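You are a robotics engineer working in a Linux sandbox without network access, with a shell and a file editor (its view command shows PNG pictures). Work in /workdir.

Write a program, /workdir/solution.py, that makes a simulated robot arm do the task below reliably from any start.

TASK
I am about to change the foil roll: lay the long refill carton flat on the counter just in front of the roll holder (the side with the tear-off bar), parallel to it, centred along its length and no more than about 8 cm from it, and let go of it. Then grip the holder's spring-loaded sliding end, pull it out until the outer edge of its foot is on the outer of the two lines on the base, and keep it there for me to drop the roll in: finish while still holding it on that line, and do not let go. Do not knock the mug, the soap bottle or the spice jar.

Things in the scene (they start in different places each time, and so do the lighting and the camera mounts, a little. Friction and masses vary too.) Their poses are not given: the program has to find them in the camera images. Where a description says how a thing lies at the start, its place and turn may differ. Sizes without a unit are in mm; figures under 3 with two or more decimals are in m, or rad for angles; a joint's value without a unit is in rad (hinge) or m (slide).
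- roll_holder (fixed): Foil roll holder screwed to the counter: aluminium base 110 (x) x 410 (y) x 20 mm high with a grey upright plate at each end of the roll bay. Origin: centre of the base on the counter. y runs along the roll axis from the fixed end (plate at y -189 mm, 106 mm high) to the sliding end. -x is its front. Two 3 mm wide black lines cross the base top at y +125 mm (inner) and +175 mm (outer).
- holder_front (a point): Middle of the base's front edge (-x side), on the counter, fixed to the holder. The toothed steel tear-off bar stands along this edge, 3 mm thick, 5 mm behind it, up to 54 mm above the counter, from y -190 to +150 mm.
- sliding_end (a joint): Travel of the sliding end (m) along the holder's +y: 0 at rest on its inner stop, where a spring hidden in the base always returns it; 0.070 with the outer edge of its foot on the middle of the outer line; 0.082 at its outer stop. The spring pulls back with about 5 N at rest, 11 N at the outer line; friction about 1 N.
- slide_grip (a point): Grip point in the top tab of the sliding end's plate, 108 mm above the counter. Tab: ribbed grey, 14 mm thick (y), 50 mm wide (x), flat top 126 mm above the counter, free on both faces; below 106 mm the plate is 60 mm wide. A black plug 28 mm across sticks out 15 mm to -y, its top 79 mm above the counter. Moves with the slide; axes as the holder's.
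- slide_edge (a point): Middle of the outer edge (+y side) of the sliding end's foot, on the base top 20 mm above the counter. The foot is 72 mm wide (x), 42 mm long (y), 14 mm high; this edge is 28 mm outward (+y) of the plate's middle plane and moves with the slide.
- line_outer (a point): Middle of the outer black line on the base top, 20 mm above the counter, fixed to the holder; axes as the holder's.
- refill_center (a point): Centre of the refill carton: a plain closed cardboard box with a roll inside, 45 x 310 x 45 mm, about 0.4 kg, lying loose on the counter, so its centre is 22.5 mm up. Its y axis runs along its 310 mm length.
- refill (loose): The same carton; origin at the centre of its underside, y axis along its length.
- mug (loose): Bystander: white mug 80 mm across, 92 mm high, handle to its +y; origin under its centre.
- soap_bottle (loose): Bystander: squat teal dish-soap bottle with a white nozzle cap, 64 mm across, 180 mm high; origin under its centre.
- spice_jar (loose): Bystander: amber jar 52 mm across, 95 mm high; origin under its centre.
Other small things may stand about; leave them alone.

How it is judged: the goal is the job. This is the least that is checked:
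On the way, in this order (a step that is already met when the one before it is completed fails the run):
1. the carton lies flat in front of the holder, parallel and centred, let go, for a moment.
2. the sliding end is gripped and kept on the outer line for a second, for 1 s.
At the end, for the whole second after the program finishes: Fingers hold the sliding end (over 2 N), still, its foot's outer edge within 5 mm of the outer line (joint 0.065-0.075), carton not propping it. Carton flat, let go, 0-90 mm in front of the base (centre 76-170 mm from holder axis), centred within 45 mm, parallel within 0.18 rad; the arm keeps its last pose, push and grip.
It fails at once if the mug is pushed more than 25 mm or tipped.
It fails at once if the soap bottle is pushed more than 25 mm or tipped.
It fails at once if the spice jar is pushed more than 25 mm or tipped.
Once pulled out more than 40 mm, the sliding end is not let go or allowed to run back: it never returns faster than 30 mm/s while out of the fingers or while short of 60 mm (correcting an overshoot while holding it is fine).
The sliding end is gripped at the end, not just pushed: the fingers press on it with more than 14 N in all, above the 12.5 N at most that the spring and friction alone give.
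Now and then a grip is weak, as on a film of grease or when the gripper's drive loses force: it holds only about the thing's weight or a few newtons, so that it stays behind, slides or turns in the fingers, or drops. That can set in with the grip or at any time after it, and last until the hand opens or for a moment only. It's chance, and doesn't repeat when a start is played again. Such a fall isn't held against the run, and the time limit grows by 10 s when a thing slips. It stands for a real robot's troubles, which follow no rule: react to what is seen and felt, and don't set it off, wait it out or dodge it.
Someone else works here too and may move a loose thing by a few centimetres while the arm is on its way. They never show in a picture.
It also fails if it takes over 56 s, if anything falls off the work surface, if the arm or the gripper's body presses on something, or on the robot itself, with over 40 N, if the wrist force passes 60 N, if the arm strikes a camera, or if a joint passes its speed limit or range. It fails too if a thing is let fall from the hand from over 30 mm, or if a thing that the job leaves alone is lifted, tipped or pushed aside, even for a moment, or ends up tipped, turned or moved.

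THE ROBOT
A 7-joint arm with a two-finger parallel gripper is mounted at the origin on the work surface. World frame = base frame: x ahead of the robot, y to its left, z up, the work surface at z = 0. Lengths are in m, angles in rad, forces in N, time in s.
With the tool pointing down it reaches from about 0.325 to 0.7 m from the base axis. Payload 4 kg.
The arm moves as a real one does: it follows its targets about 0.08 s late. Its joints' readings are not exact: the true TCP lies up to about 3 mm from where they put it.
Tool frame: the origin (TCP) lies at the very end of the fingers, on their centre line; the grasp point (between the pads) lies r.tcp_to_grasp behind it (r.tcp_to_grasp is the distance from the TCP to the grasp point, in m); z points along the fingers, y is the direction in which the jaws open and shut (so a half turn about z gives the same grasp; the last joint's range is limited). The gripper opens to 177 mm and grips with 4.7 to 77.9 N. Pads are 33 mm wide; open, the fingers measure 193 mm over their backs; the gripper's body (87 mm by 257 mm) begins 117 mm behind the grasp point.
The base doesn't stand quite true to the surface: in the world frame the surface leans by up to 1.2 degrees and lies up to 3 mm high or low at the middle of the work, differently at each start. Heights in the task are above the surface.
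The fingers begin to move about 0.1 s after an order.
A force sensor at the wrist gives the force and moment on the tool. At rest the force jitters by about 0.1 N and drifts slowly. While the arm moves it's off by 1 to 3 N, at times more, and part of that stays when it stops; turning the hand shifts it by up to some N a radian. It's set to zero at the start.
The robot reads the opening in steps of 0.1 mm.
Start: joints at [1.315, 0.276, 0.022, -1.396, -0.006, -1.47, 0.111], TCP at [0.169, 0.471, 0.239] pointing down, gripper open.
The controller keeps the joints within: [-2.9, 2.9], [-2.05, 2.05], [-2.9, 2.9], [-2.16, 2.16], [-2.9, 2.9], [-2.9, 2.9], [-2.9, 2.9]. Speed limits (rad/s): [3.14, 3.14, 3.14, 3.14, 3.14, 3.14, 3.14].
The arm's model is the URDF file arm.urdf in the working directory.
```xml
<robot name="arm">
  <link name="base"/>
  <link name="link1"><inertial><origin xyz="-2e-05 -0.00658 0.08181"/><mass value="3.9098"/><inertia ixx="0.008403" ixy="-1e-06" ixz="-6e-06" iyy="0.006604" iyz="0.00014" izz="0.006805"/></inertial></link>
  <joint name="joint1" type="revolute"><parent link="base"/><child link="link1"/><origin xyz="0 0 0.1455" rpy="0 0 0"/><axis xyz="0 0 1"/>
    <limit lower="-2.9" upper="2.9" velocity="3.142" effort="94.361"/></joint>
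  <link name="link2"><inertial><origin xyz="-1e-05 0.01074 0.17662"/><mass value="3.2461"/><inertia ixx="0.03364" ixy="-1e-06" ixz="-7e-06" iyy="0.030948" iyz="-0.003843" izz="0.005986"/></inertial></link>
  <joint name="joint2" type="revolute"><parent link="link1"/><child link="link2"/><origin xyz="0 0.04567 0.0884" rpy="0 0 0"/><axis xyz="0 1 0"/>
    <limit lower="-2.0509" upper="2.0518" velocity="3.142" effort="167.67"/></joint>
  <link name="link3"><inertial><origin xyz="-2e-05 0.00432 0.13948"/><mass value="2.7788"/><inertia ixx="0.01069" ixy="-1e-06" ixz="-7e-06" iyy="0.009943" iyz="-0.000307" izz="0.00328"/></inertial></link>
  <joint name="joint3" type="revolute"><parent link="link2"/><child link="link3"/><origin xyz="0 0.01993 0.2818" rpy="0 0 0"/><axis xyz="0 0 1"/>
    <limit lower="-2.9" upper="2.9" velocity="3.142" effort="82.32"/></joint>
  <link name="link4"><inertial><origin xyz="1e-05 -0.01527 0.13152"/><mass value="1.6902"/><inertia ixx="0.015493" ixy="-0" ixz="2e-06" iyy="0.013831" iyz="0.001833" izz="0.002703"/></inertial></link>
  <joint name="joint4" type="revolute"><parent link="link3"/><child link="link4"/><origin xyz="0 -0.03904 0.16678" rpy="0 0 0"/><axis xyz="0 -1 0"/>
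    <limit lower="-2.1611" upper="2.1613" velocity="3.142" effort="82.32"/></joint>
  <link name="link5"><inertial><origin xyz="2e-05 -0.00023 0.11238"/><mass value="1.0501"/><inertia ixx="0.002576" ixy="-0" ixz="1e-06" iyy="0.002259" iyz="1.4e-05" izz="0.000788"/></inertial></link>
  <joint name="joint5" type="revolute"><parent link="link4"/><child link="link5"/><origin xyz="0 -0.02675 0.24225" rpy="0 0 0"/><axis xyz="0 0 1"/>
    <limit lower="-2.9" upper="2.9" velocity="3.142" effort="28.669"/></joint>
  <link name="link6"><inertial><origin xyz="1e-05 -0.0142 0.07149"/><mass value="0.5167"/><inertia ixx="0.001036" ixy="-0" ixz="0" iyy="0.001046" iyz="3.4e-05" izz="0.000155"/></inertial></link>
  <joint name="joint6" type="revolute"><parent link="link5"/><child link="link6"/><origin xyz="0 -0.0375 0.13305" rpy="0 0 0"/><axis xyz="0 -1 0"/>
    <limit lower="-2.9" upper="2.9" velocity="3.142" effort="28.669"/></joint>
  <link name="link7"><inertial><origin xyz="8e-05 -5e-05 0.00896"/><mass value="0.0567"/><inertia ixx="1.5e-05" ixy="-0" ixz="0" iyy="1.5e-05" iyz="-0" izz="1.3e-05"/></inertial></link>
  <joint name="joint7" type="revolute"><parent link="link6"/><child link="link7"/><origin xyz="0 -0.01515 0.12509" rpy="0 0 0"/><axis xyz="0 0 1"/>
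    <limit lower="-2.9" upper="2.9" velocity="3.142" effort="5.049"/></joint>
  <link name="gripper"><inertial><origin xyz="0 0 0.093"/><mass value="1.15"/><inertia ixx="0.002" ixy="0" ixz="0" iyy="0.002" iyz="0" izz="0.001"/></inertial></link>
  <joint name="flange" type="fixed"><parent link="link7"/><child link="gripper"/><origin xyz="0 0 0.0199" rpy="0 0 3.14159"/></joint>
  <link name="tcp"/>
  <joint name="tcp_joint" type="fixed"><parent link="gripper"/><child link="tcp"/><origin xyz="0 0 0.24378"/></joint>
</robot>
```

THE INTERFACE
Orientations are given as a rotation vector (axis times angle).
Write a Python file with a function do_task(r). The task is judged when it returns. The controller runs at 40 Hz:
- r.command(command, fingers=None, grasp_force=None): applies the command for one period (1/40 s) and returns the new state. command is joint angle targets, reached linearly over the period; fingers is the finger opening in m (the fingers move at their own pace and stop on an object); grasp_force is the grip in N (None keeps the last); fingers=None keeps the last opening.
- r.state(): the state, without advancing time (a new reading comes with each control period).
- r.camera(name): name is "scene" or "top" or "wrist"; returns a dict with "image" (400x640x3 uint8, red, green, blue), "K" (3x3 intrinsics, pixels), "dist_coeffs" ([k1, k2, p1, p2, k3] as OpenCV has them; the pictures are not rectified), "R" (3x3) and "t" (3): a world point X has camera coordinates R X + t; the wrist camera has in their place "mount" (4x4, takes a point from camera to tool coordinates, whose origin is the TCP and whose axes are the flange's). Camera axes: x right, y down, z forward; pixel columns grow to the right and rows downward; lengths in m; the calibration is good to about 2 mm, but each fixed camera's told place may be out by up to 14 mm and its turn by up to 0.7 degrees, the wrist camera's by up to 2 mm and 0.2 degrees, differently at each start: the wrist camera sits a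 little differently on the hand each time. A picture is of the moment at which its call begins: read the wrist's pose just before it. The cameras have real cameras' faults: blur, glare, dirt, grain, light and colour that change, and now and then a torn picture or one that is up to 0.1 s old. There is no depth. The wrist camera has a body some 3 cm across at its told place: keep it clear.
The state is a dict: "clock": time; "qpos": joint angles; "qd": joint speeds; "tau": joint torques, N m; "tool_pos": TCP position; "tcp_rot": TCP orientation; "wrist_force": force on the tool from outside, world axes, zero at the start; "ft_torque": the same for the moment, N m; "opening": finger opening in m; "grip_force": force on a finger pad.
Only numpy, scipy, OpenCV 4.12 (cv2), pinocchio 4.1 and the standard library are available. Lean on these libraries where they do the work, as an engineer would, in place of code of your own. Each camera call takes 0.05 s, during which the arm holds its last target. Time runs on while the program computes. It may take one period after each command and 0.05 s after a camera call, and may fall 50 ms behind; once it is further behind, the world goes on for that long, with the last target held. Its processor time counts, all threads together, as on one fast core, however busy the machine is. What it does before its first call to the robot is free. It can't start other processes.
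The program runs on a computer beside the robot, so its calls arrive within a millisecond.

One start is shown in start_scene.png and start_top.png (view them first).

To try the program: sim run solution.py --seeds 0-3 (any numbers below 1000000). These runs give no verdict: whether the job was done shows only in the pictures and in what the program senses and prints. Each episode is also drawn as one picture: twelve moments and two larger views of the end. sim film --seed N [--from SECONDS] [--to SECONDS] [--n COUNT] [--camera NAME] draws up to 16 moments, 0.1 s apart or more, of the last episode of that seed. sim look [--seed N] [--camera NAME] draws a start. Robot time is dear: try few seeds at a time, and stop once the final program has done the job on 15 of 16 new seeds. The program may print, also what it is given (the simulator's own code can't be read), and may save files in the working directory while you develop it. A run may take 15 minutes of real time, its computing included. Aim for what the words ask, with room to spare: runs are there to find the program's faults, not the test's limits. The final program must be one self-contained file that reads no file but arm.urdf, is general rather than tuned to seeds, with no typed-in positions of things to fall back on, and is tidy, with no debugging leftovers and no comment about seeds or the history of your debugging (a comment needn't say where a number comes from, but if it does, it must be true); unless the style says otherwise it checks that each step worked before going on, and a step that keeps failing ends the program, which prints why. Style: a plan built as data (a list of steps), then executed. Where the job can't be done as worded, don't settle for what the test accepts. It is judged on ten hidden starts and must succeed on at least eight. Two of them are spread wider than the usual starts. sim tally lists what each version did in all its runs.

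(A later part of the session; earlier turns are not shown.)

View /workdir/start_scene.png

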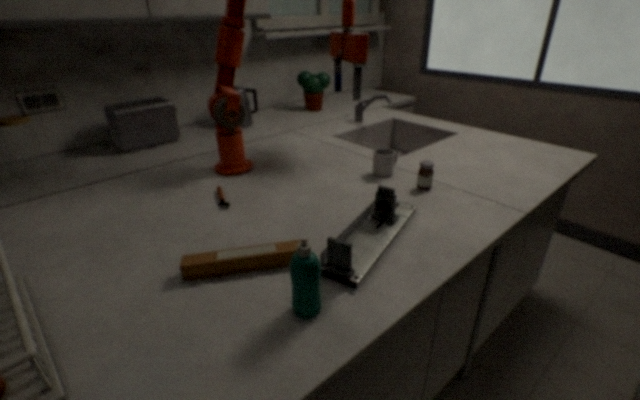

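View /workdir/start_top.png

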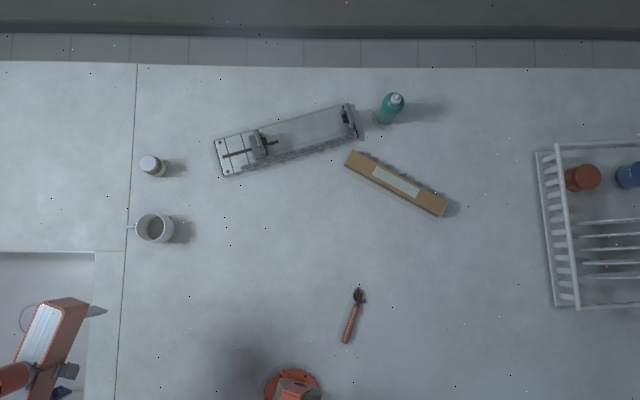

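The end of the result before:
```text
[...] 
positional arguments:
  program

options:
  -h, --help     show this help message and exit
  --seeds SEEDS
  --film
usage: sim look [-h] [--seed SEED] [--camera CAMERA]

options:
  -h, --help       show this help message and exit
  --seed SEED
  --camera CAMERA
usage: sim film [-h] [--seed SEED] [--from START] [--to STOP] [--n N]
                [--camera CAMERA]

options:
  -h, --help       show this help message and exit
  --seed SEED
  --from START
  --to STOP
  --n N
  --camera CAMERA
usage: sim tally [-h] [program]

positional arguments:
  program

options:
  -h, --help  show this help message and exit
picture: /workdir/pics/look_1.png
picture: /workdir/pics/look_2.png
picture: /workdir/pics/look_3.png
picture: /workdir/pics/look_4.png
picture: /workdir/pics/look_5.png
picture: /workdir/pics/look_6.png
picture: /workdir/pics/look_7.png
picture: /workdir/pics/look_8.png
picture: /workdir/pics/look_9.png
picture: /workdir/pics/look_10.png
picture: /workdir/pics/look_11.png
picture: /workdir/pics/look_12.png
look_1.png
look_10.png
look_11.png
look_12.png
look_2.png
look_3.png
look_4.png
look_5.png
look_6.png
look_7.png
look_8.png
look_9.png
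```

```bash
cd /workdir; python3 -c "
import cv2,numpy as np
im=[cv2.imread(f'pics/look_{i}.png') for i in range(1,13)]
print(im[0].shape)
cv2.imwrite('m.png',np.vstack([np.hstack(im[i*3:i*3+3]) for i in range(4)]))
"; sim look --seed 0 --camera wrist
```

View /workdir/m.png

View /workdir/pics/look_13.png

```text
(400, 640, 3)
picture: /workdir/pics/look_13.png
```

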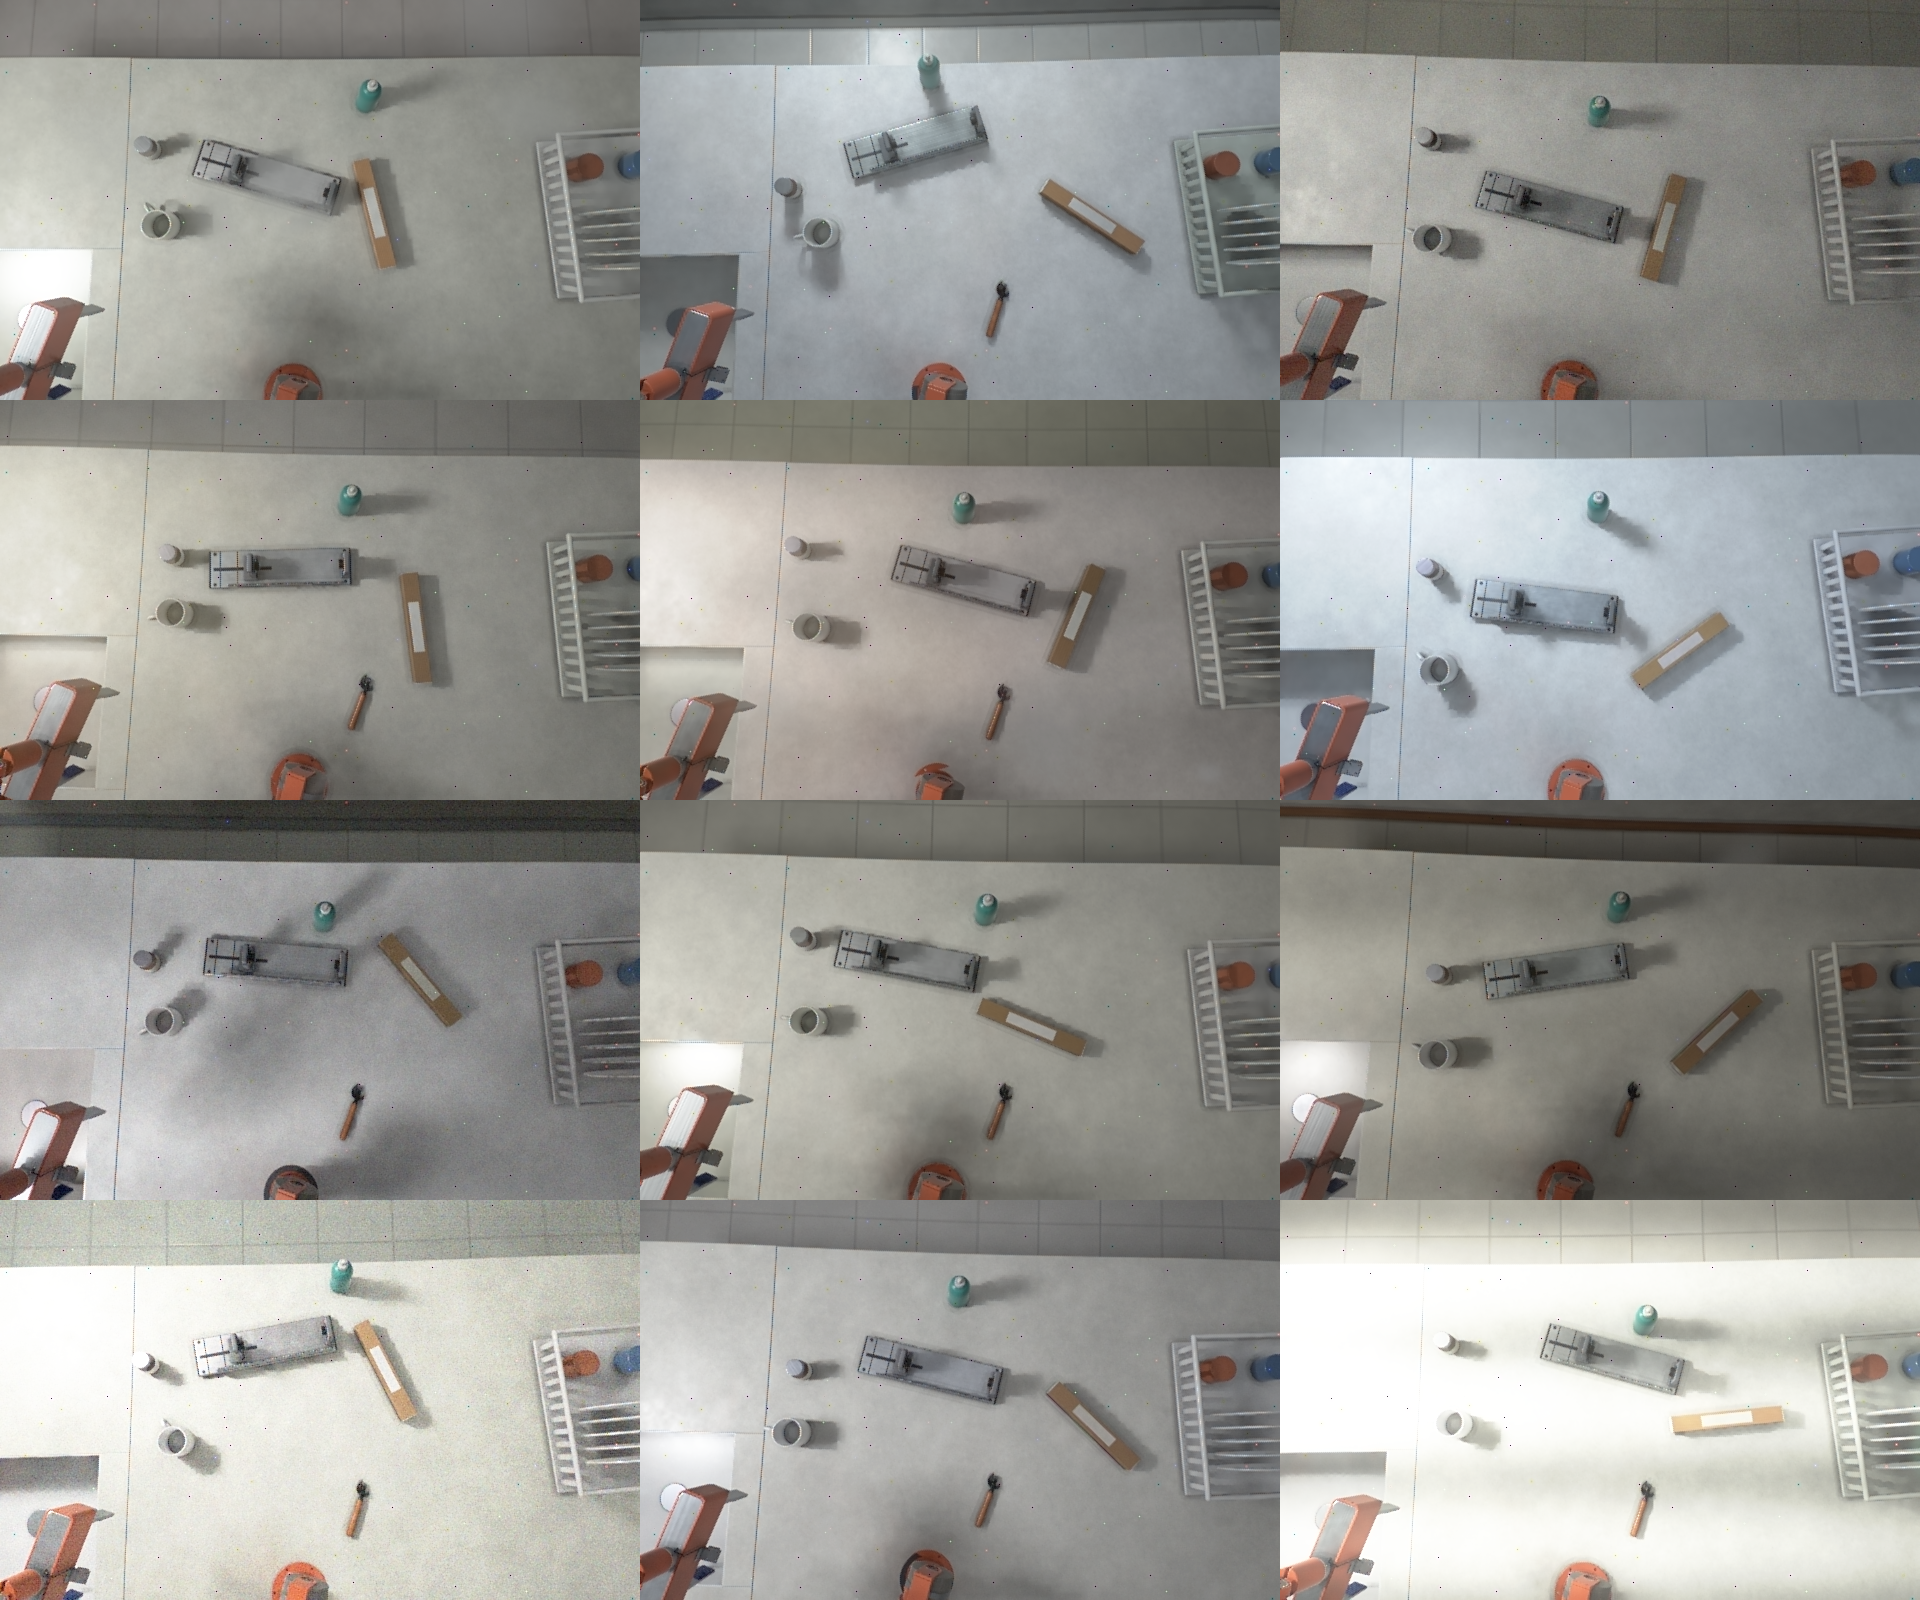

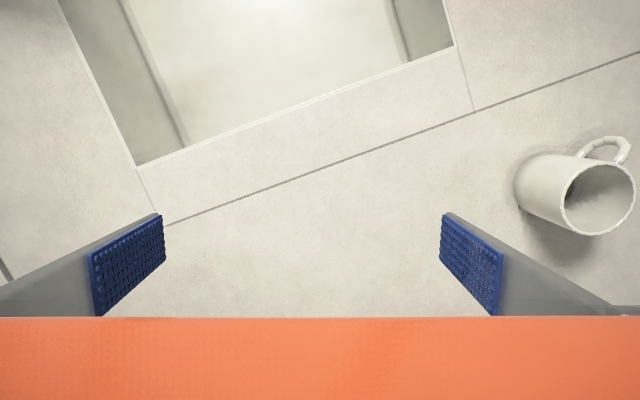

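```bash
cd /workdir; mkdir -p dev; cat > dev/p0.py <<'E'
import numpy as np, pickle
def do_task(r):
    np.set_printoptions(precision=4,suppress=True)
    print(r.tcp_to_grasp, [a for a in dir(r) if not a.startswith('_')])
    print(r.state())
    d={}
    for n in ['top','scene','wrist']:
        c=r.camera(n); d[n]=c
        print(n,{k:v for k,v in c.items() if k!='image'})
    pickle.dump(d,open('dev/p0.pkl','wb'))
E
sim run dev/p0.py --seeds 0
```

```text
seed 0: ran (1.45 s)
  peaks (forces smoothed over 0.04 s; joint_speed as a share of its limit): {'wrist_N': 0.03, 'joint_speed': 0.0}
  printed:
    0.0115 ['PlanningError', 'camera', 'command', 'state', 'tcp_to_grasp']
    {'clock': 0.0, 'qpos': array([ 1.3163,  0.2757,  0.0261, -1.4001, -0.0062, -1.4676,  0.1122]), 'qd': array([-0.0018, -0.001 , -0.0018, -0.0001,  0.0007,  0.0024,  0.0001]), 'tau': array([  0.0228, -29.0978,  -1.0075,  11.5941,  -1.6306,  -0.0613,
             0.0231]), 'tool_pos': array([0.1667, 0.4707, 0.2369]), 'tcp_rot': array([ 2.5657,  1.8121, -0.003 ]), 'wrist_force': array([0., 0., 0.]), 'ft_torque': array([-0.0014, -0.0009, -0.0021]), 'grip_force': 0.0, 'opening': 0.17735800000000002}
    top {'K': array([[485. ,   0. , 310.5],
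           [  0. , 485. , 179. ],
           [  0. ,   0. ,   1. ]]), 'dist_coeffs': array([ 0.16, -0.22,  0.  ,  0.  ,  0.  ]), 'R': array([[-0.013 , -0.9999, -0.0104],
           [-0.9902,  0.0143, -0.1386],
           [ 0.1388,  0.0085, -0.9903]]), 't': array([-0.0416,  0.5868,  1.3426])}
    scene {'K': array([[358.1667,   0.    , 320.3333],
           [  0.    , 358.    , 199.8333],
           [  0.    ,   0.    ,   1.    ]]), 'dist_coeffs': array([-0.028 ,  0.0185,  0.    ,  0.    ,  0.    ]), 'R': array([[ 0.6467,  0.7626,  0.0125],
           [ 0.3668, -0.2967, -0.8817],
           [-0.6687,  0.5748, -0.4716]]), 't': array([-0.338 , -0.1314,  1.4745])}
    wrist {'K': array([[360.875 ,   0.    , 317.625 ],
           [  0.    , 360.3917, 200.3083],
           [  0.    ,   0.    ,   1.    ]]), 'dist_coeffs': array([-0.0522,  0.0589,  0.0002,  0.0008, -0.0194]), 'mount': array([[-0.0007, -0.9791, -0.2036,  0.0679],
           [ 1.    , -0.0006, -0.0003,  0.0111],
           [ 0.0002, -0.2036,  0.9791, -0.2245],
           [ 0.    ,  0.    ,  0.    ,  1.    ]])}
1 run
```

```bash
cd /workdir; for s in $(seq 12 59); do sim look --seed $s --camera top >/dev/null; done; python3 -c "
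import cv2,numpy as np
im=[cv2.imread(f'pics/look_{i}.png')[30:370,100:580] for i in range(14,62)]
for k in range(2):
  cv2.imwrite(f'm{k}.png',np.vstack([np.hstack(im[k*24+i*4:k*24+i*4+4]) for i in range(6)]))
"
cat > dev/p1.py <<'E'
import numpy as np, pickle, pinocchio as pin, time, os
from scipy.spatial.transform import Rotation as Rot
M=pin.buildModelFromUrdf('arm.urdf'); D=M.createData(); F=M.getFrameId('tcp')
def down(yaw):
    c,s=np.cos(yaw),np.sin(yaw)
    return np.array([[c,s,0],[s,-c,0],[0,0,-1.]])
def ik(p,R,q):
    q=q.copy()
    for i in range(30):
        pin.framesForwardKinematics(M,D,q); T=D.oMf[F]
        e=np.r_[p-T.translation,pin.log3(R@T.rotation.T)]
        if np.abs(e).max()<1e-5: break
        J=pin.computeFrameJacobian(M,D,q,F,pin.LOCAL_WORLD_ALIGNED)
        J=np.vstack([J,np.eye(7)[2]]); e=np.r_[e,-0.05*q[2]]
        q+=np.linalg.solve(J.T@J+1e-4*np.eye(7),J.T@e)
    return q
def do_task(r):
    np.set_printoptions(precision=4,suppress=True)
    out=[]
    def snap(n):
        s=r.state(); c=r.camera(n); out.append((n,s,c))
    for i in range(3): snap('top')
    snap('scene')
    q=r.state()['qpos']
    for p,yaw,T in [((.52,.2,.26),0.2,1.6),((.52,.05,.26),0,1),((.56,.12,.17),0,1),((.45,-.28,.26),-1.2,1.6),((.45,-.28,.15),-1.2,0.8)]:
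        q1=ik(np.array(p),down(yaw),q); n=int(T*40)
        for i in range(1,n+1):
            u=i/n; u=u**3*(10-15*u+6*u*u); s=r.command(q+(q1-q)*u)
        q=q1
        for i in range(10):
            s=r.command(q)
            if i%3==0: print(i,s['tool_pos']-p,s['wrist_force'])
        print(q)
        snap('wrist');snap('wrist')
    k=len([f for f in os.listdir('dev') if f.startswith('d1_')])
    pickle.dump(out,open(f'dev/d1_{time.time_ns()}.pkl','wb'))
E
sim run dev/p1.py --seeds 0; sim run dev/p1.py --seeds 9 | head -3;  ls dev
```

View /workdir/m0.png

View /workdir/m1.png

```text
seed 0: ran (9.25 s)
  peaks (forces smoothed over 0.04 s; joint_speed as a share of its limit): {'wrist_N': 1.5, 'joint_speed': 0.32}
  printed:
    0 [-0.0001 -0.0004  0.0005] [ 0.6054 -0.503   0.0018]
    3 [-0.0001 -0.      0.0003] [ 0.6892 -0.3159 -0.1089]
    6 [-0.0003  0.0008  0.0002] [ 0.4859 -0.7016 -0.105 ]
    9 [-0.0005  0.0014  0.0001] [ 0.7472  0.1203 -0.0524]
    [ 0.4497  0.4076  0.0201 -1.1537 -0.008  -1.5803  0.2681]
    0 [-0.0004 -0.0011 -0.0003] [ 0.3558 -0.5427 -0.6045]
    3 [-0.0002 -0.0001 -0.0002] [ 0.5598 -0.6761  0.1855]
    6 [-0.0001  0.0011 -0.0001] [ 0.543   0.1368 -0.1129]
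    9 [ 0.0003  0.0011 -0.0001] [ 0.2624 -0.573   0.1046]
    [ 0.1853  0.325   0.0172 -1.2721 -0.0055 -1.5445  0.2017]
    0 [-0.0001  0.0017  0.    ] [ 0.6174  0.2503 -0.3292]
    3 [0.0001 0.001  0.0001] [ 0.6721 -0.3718  0.146 ]
    6 [0.0001 0.0008 0.0001] [ 0.366  -0.513  -0.0781]
    9 [0.0001 0.0007 0.0001] [ 0.3125 -0.613   0.1873]
    [ 0.2941  0.4659  0.0148 -1.3074 -0.0068 -1.3683  0.3086]
    0 [-0.0016 -0.0017 -0.0015] [-0.3047 -0.9798  0.2659]
    3 [-0.0011 -0.0011 -0.001 ] [-0.3795 -1.4396 -0.1248]
    6 [-0.0004 -0.0002 -0.0007] [-0.1997 -0.9955  0.1071]
    9 [ 0.      0.0004 -0.0004] [ 0.6492 -1.045   0.3354]
    [-0.4648  0.3438  0.012  -1.2462 -0.004  -1.5516  0.7465]
    0 [0.0012 0.0006 0.003 ] [-0.1597 -0.7649 -1.0562]
    3 [0.0012 0.0006 0.0021] [ 0.2141 -0.7528 -0.1526]
    6 [0.0012 0.0006 0.0016] [ 0.2176 -0.7368 -0.004 ]
    9 [0.001  0.0007 0.0011] [ 0.3891 -0.8146  0.0833]
    [-0.464   0.3839  0.0103 -1.4867 -0.004  -1.2711  0.7467]
seed 0 drawn, picture: /workdir/pics/film_2_0.png
1 run
seed 9: ran (9.25 s)
  peaks (forces smoothed over 0.04 s; joint_speed as a share of its limit): {'wrist_N': 1.92, 'joint_speed': 0.32}
  printed:
d1_1799225249366644290.pkl
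d1_1799225262341526195.pkl
p0.pkl
p0.py
p1.py
```

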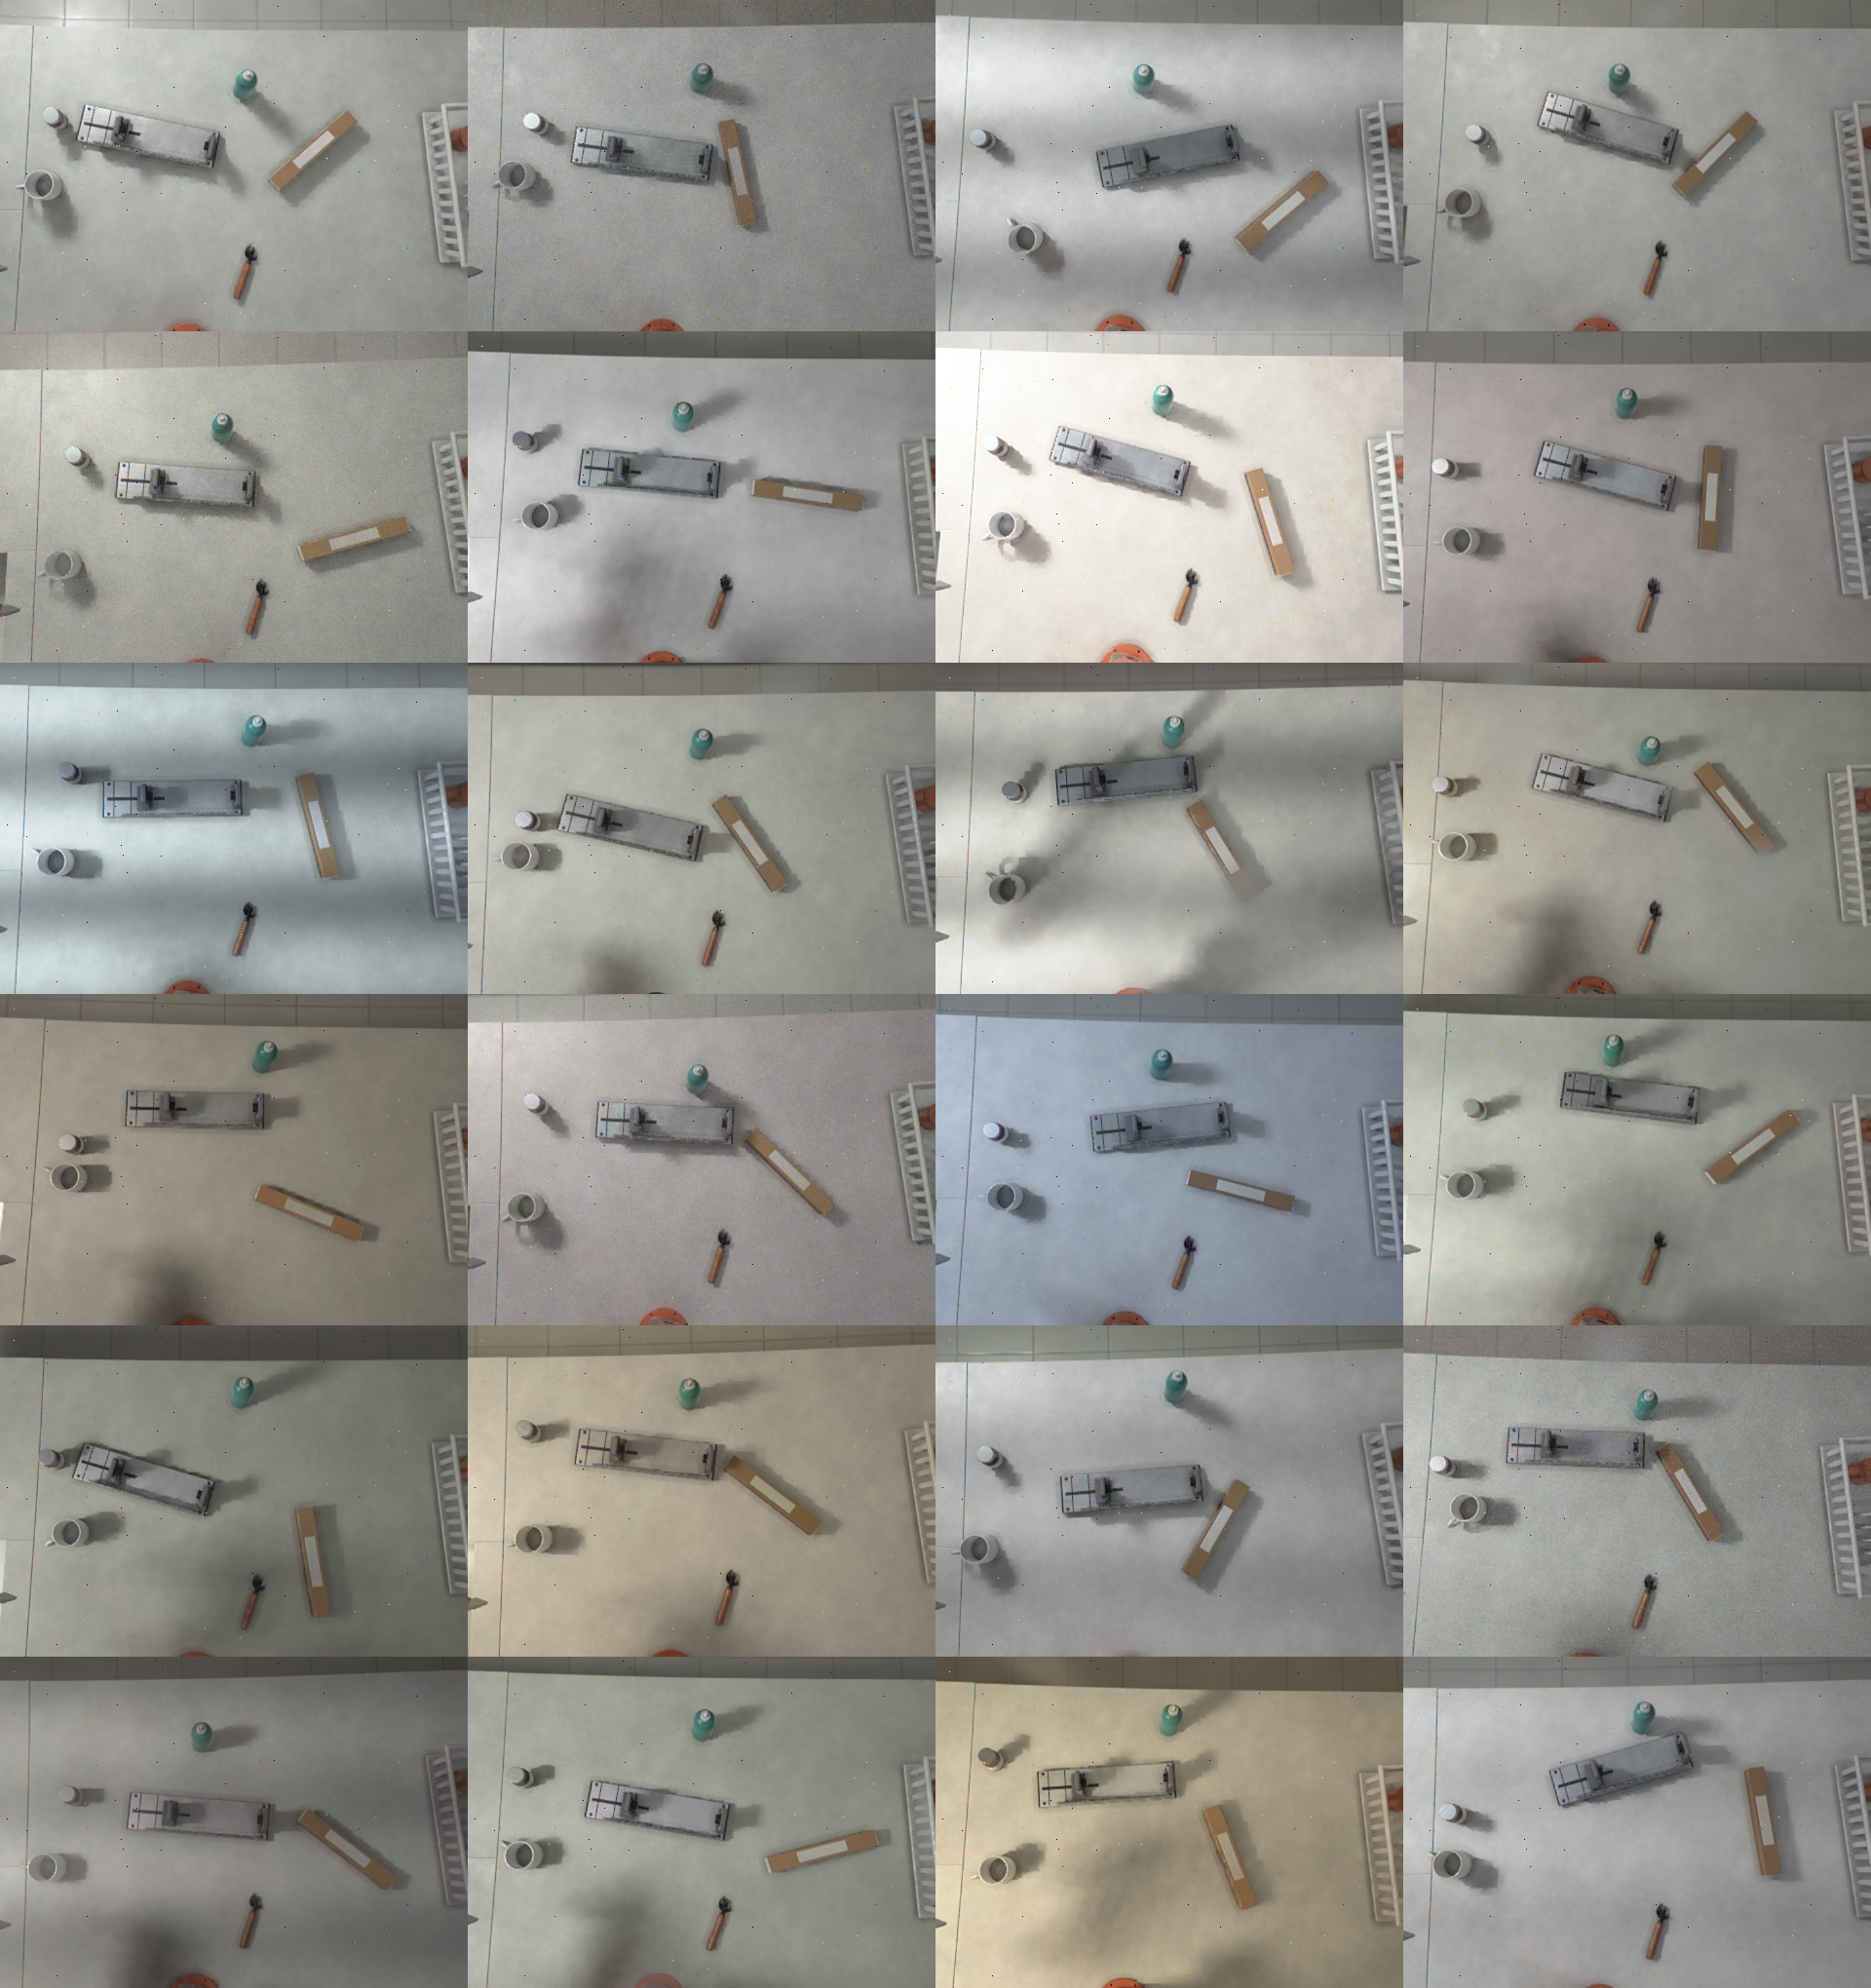

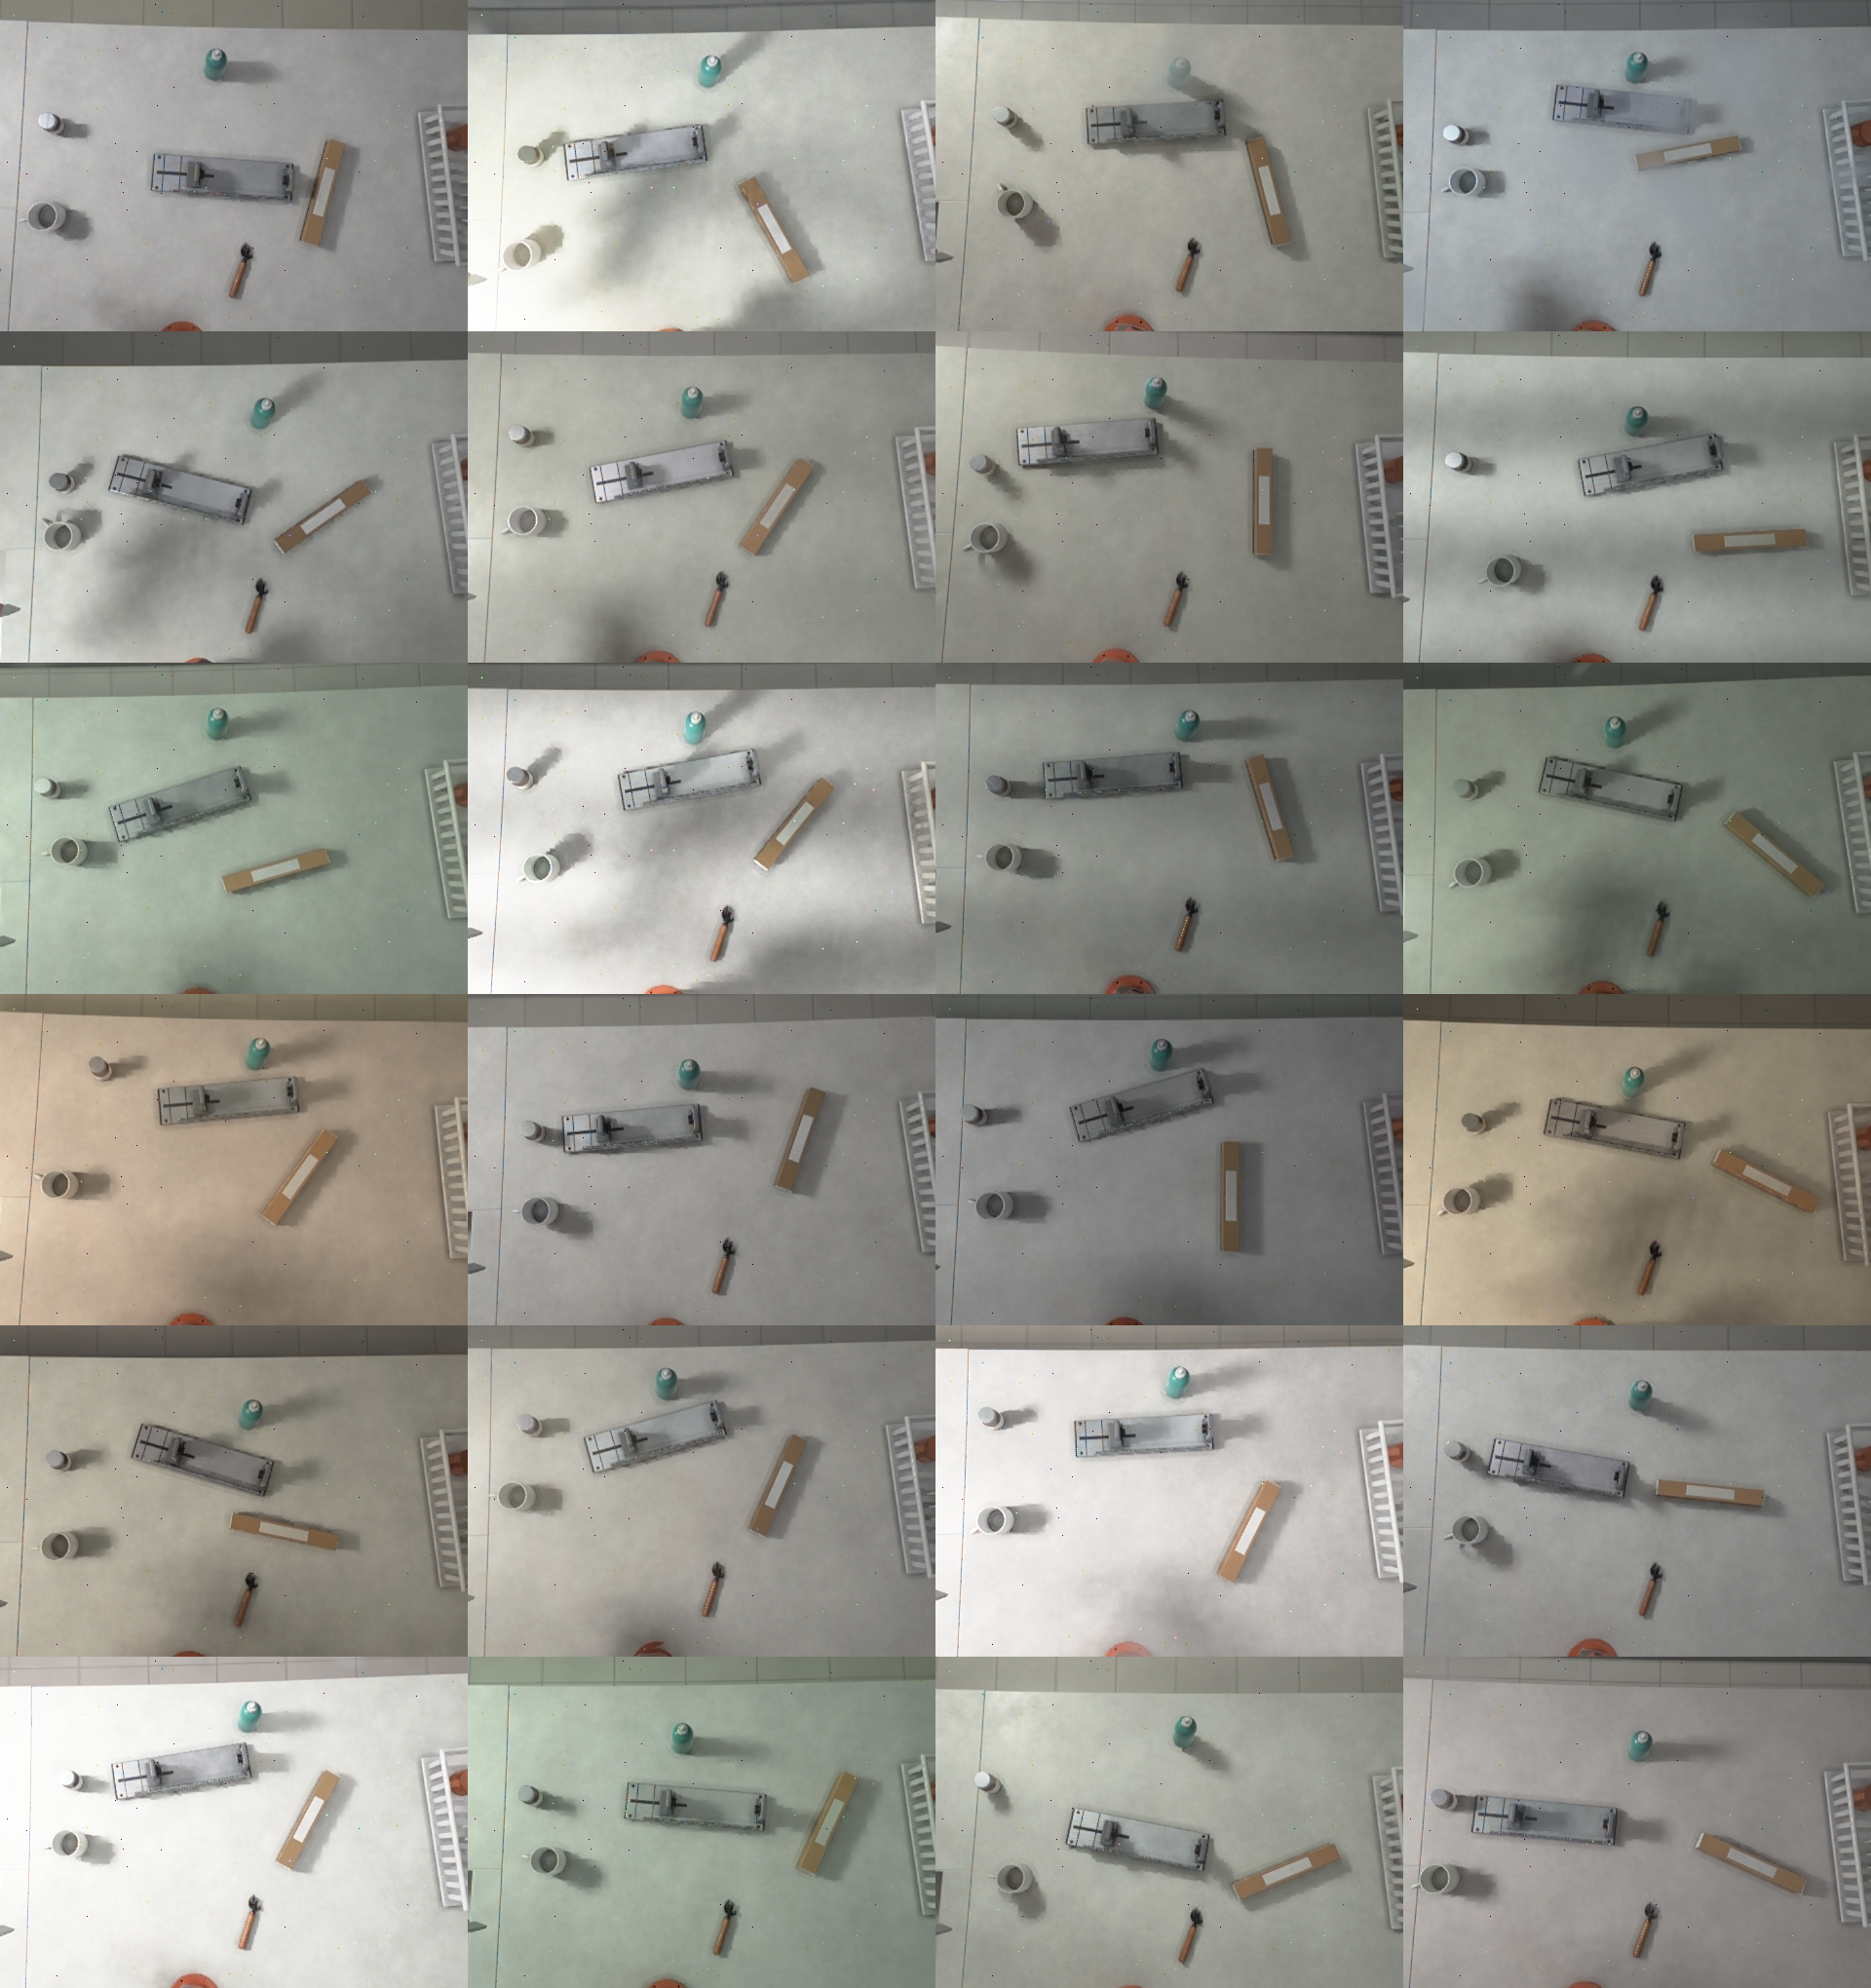

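```bash
cd /workdir; python3 -c "
import cv2,numpy as np,pickle,glob
rows=[]
for f in sorted(glob.glob('dev/d1_*')):
    d=pickle.load(open(f,'rb'))
    w=[c['image'][...,::-1] for n,s,c in d if n=='wrist'][::2]+[d[3][2]['image'][...,::-1]]
    rows+= [np.hstack(w[:3]),np.hstack(w[3:])]
    print(d[0][2]['t'],d[-1][2]['mount'])
cv2.imwrite('m.png',np.vstack(rows))
"
```

View /workdir/m.png

View /workdir/pics/film_2_0.png

```text
[-0.04157287  0.58675233  1.34258159] [[-6.77769784e-04 -9.79060315e-01 -2.03569250e-01  6.78502741e-02]
 [ 9.99999759e-01 -6.32994229e-04 -2.85063149e-04  1.11096267e-02]
 [ 1.50235856e-04 -2.03569394e-01  9.79060508e-01 -2.24503366e-01]
 [ 0.00000000e+00  0.00000000e+00  0.00000000e+00  1.00000000e+00]]
[-0.02100794  0.59840371  1.36334858] [[-6.77769784e-04 -9.79060315e-01 -2.03569250e-01  6.78525726e-02]
 [ 9.99999759e-01 -6.32994229e-04 -2.85063149e-04  1.11131946e-02]
 [ 1.50235856e-04 -2.03569394e-01  9.79060508e-01 -2.24505381e-01]
 [ 0.00000000e+00  0.00000000e+00  0.00000000e+00  1.00000000e+00]]
```

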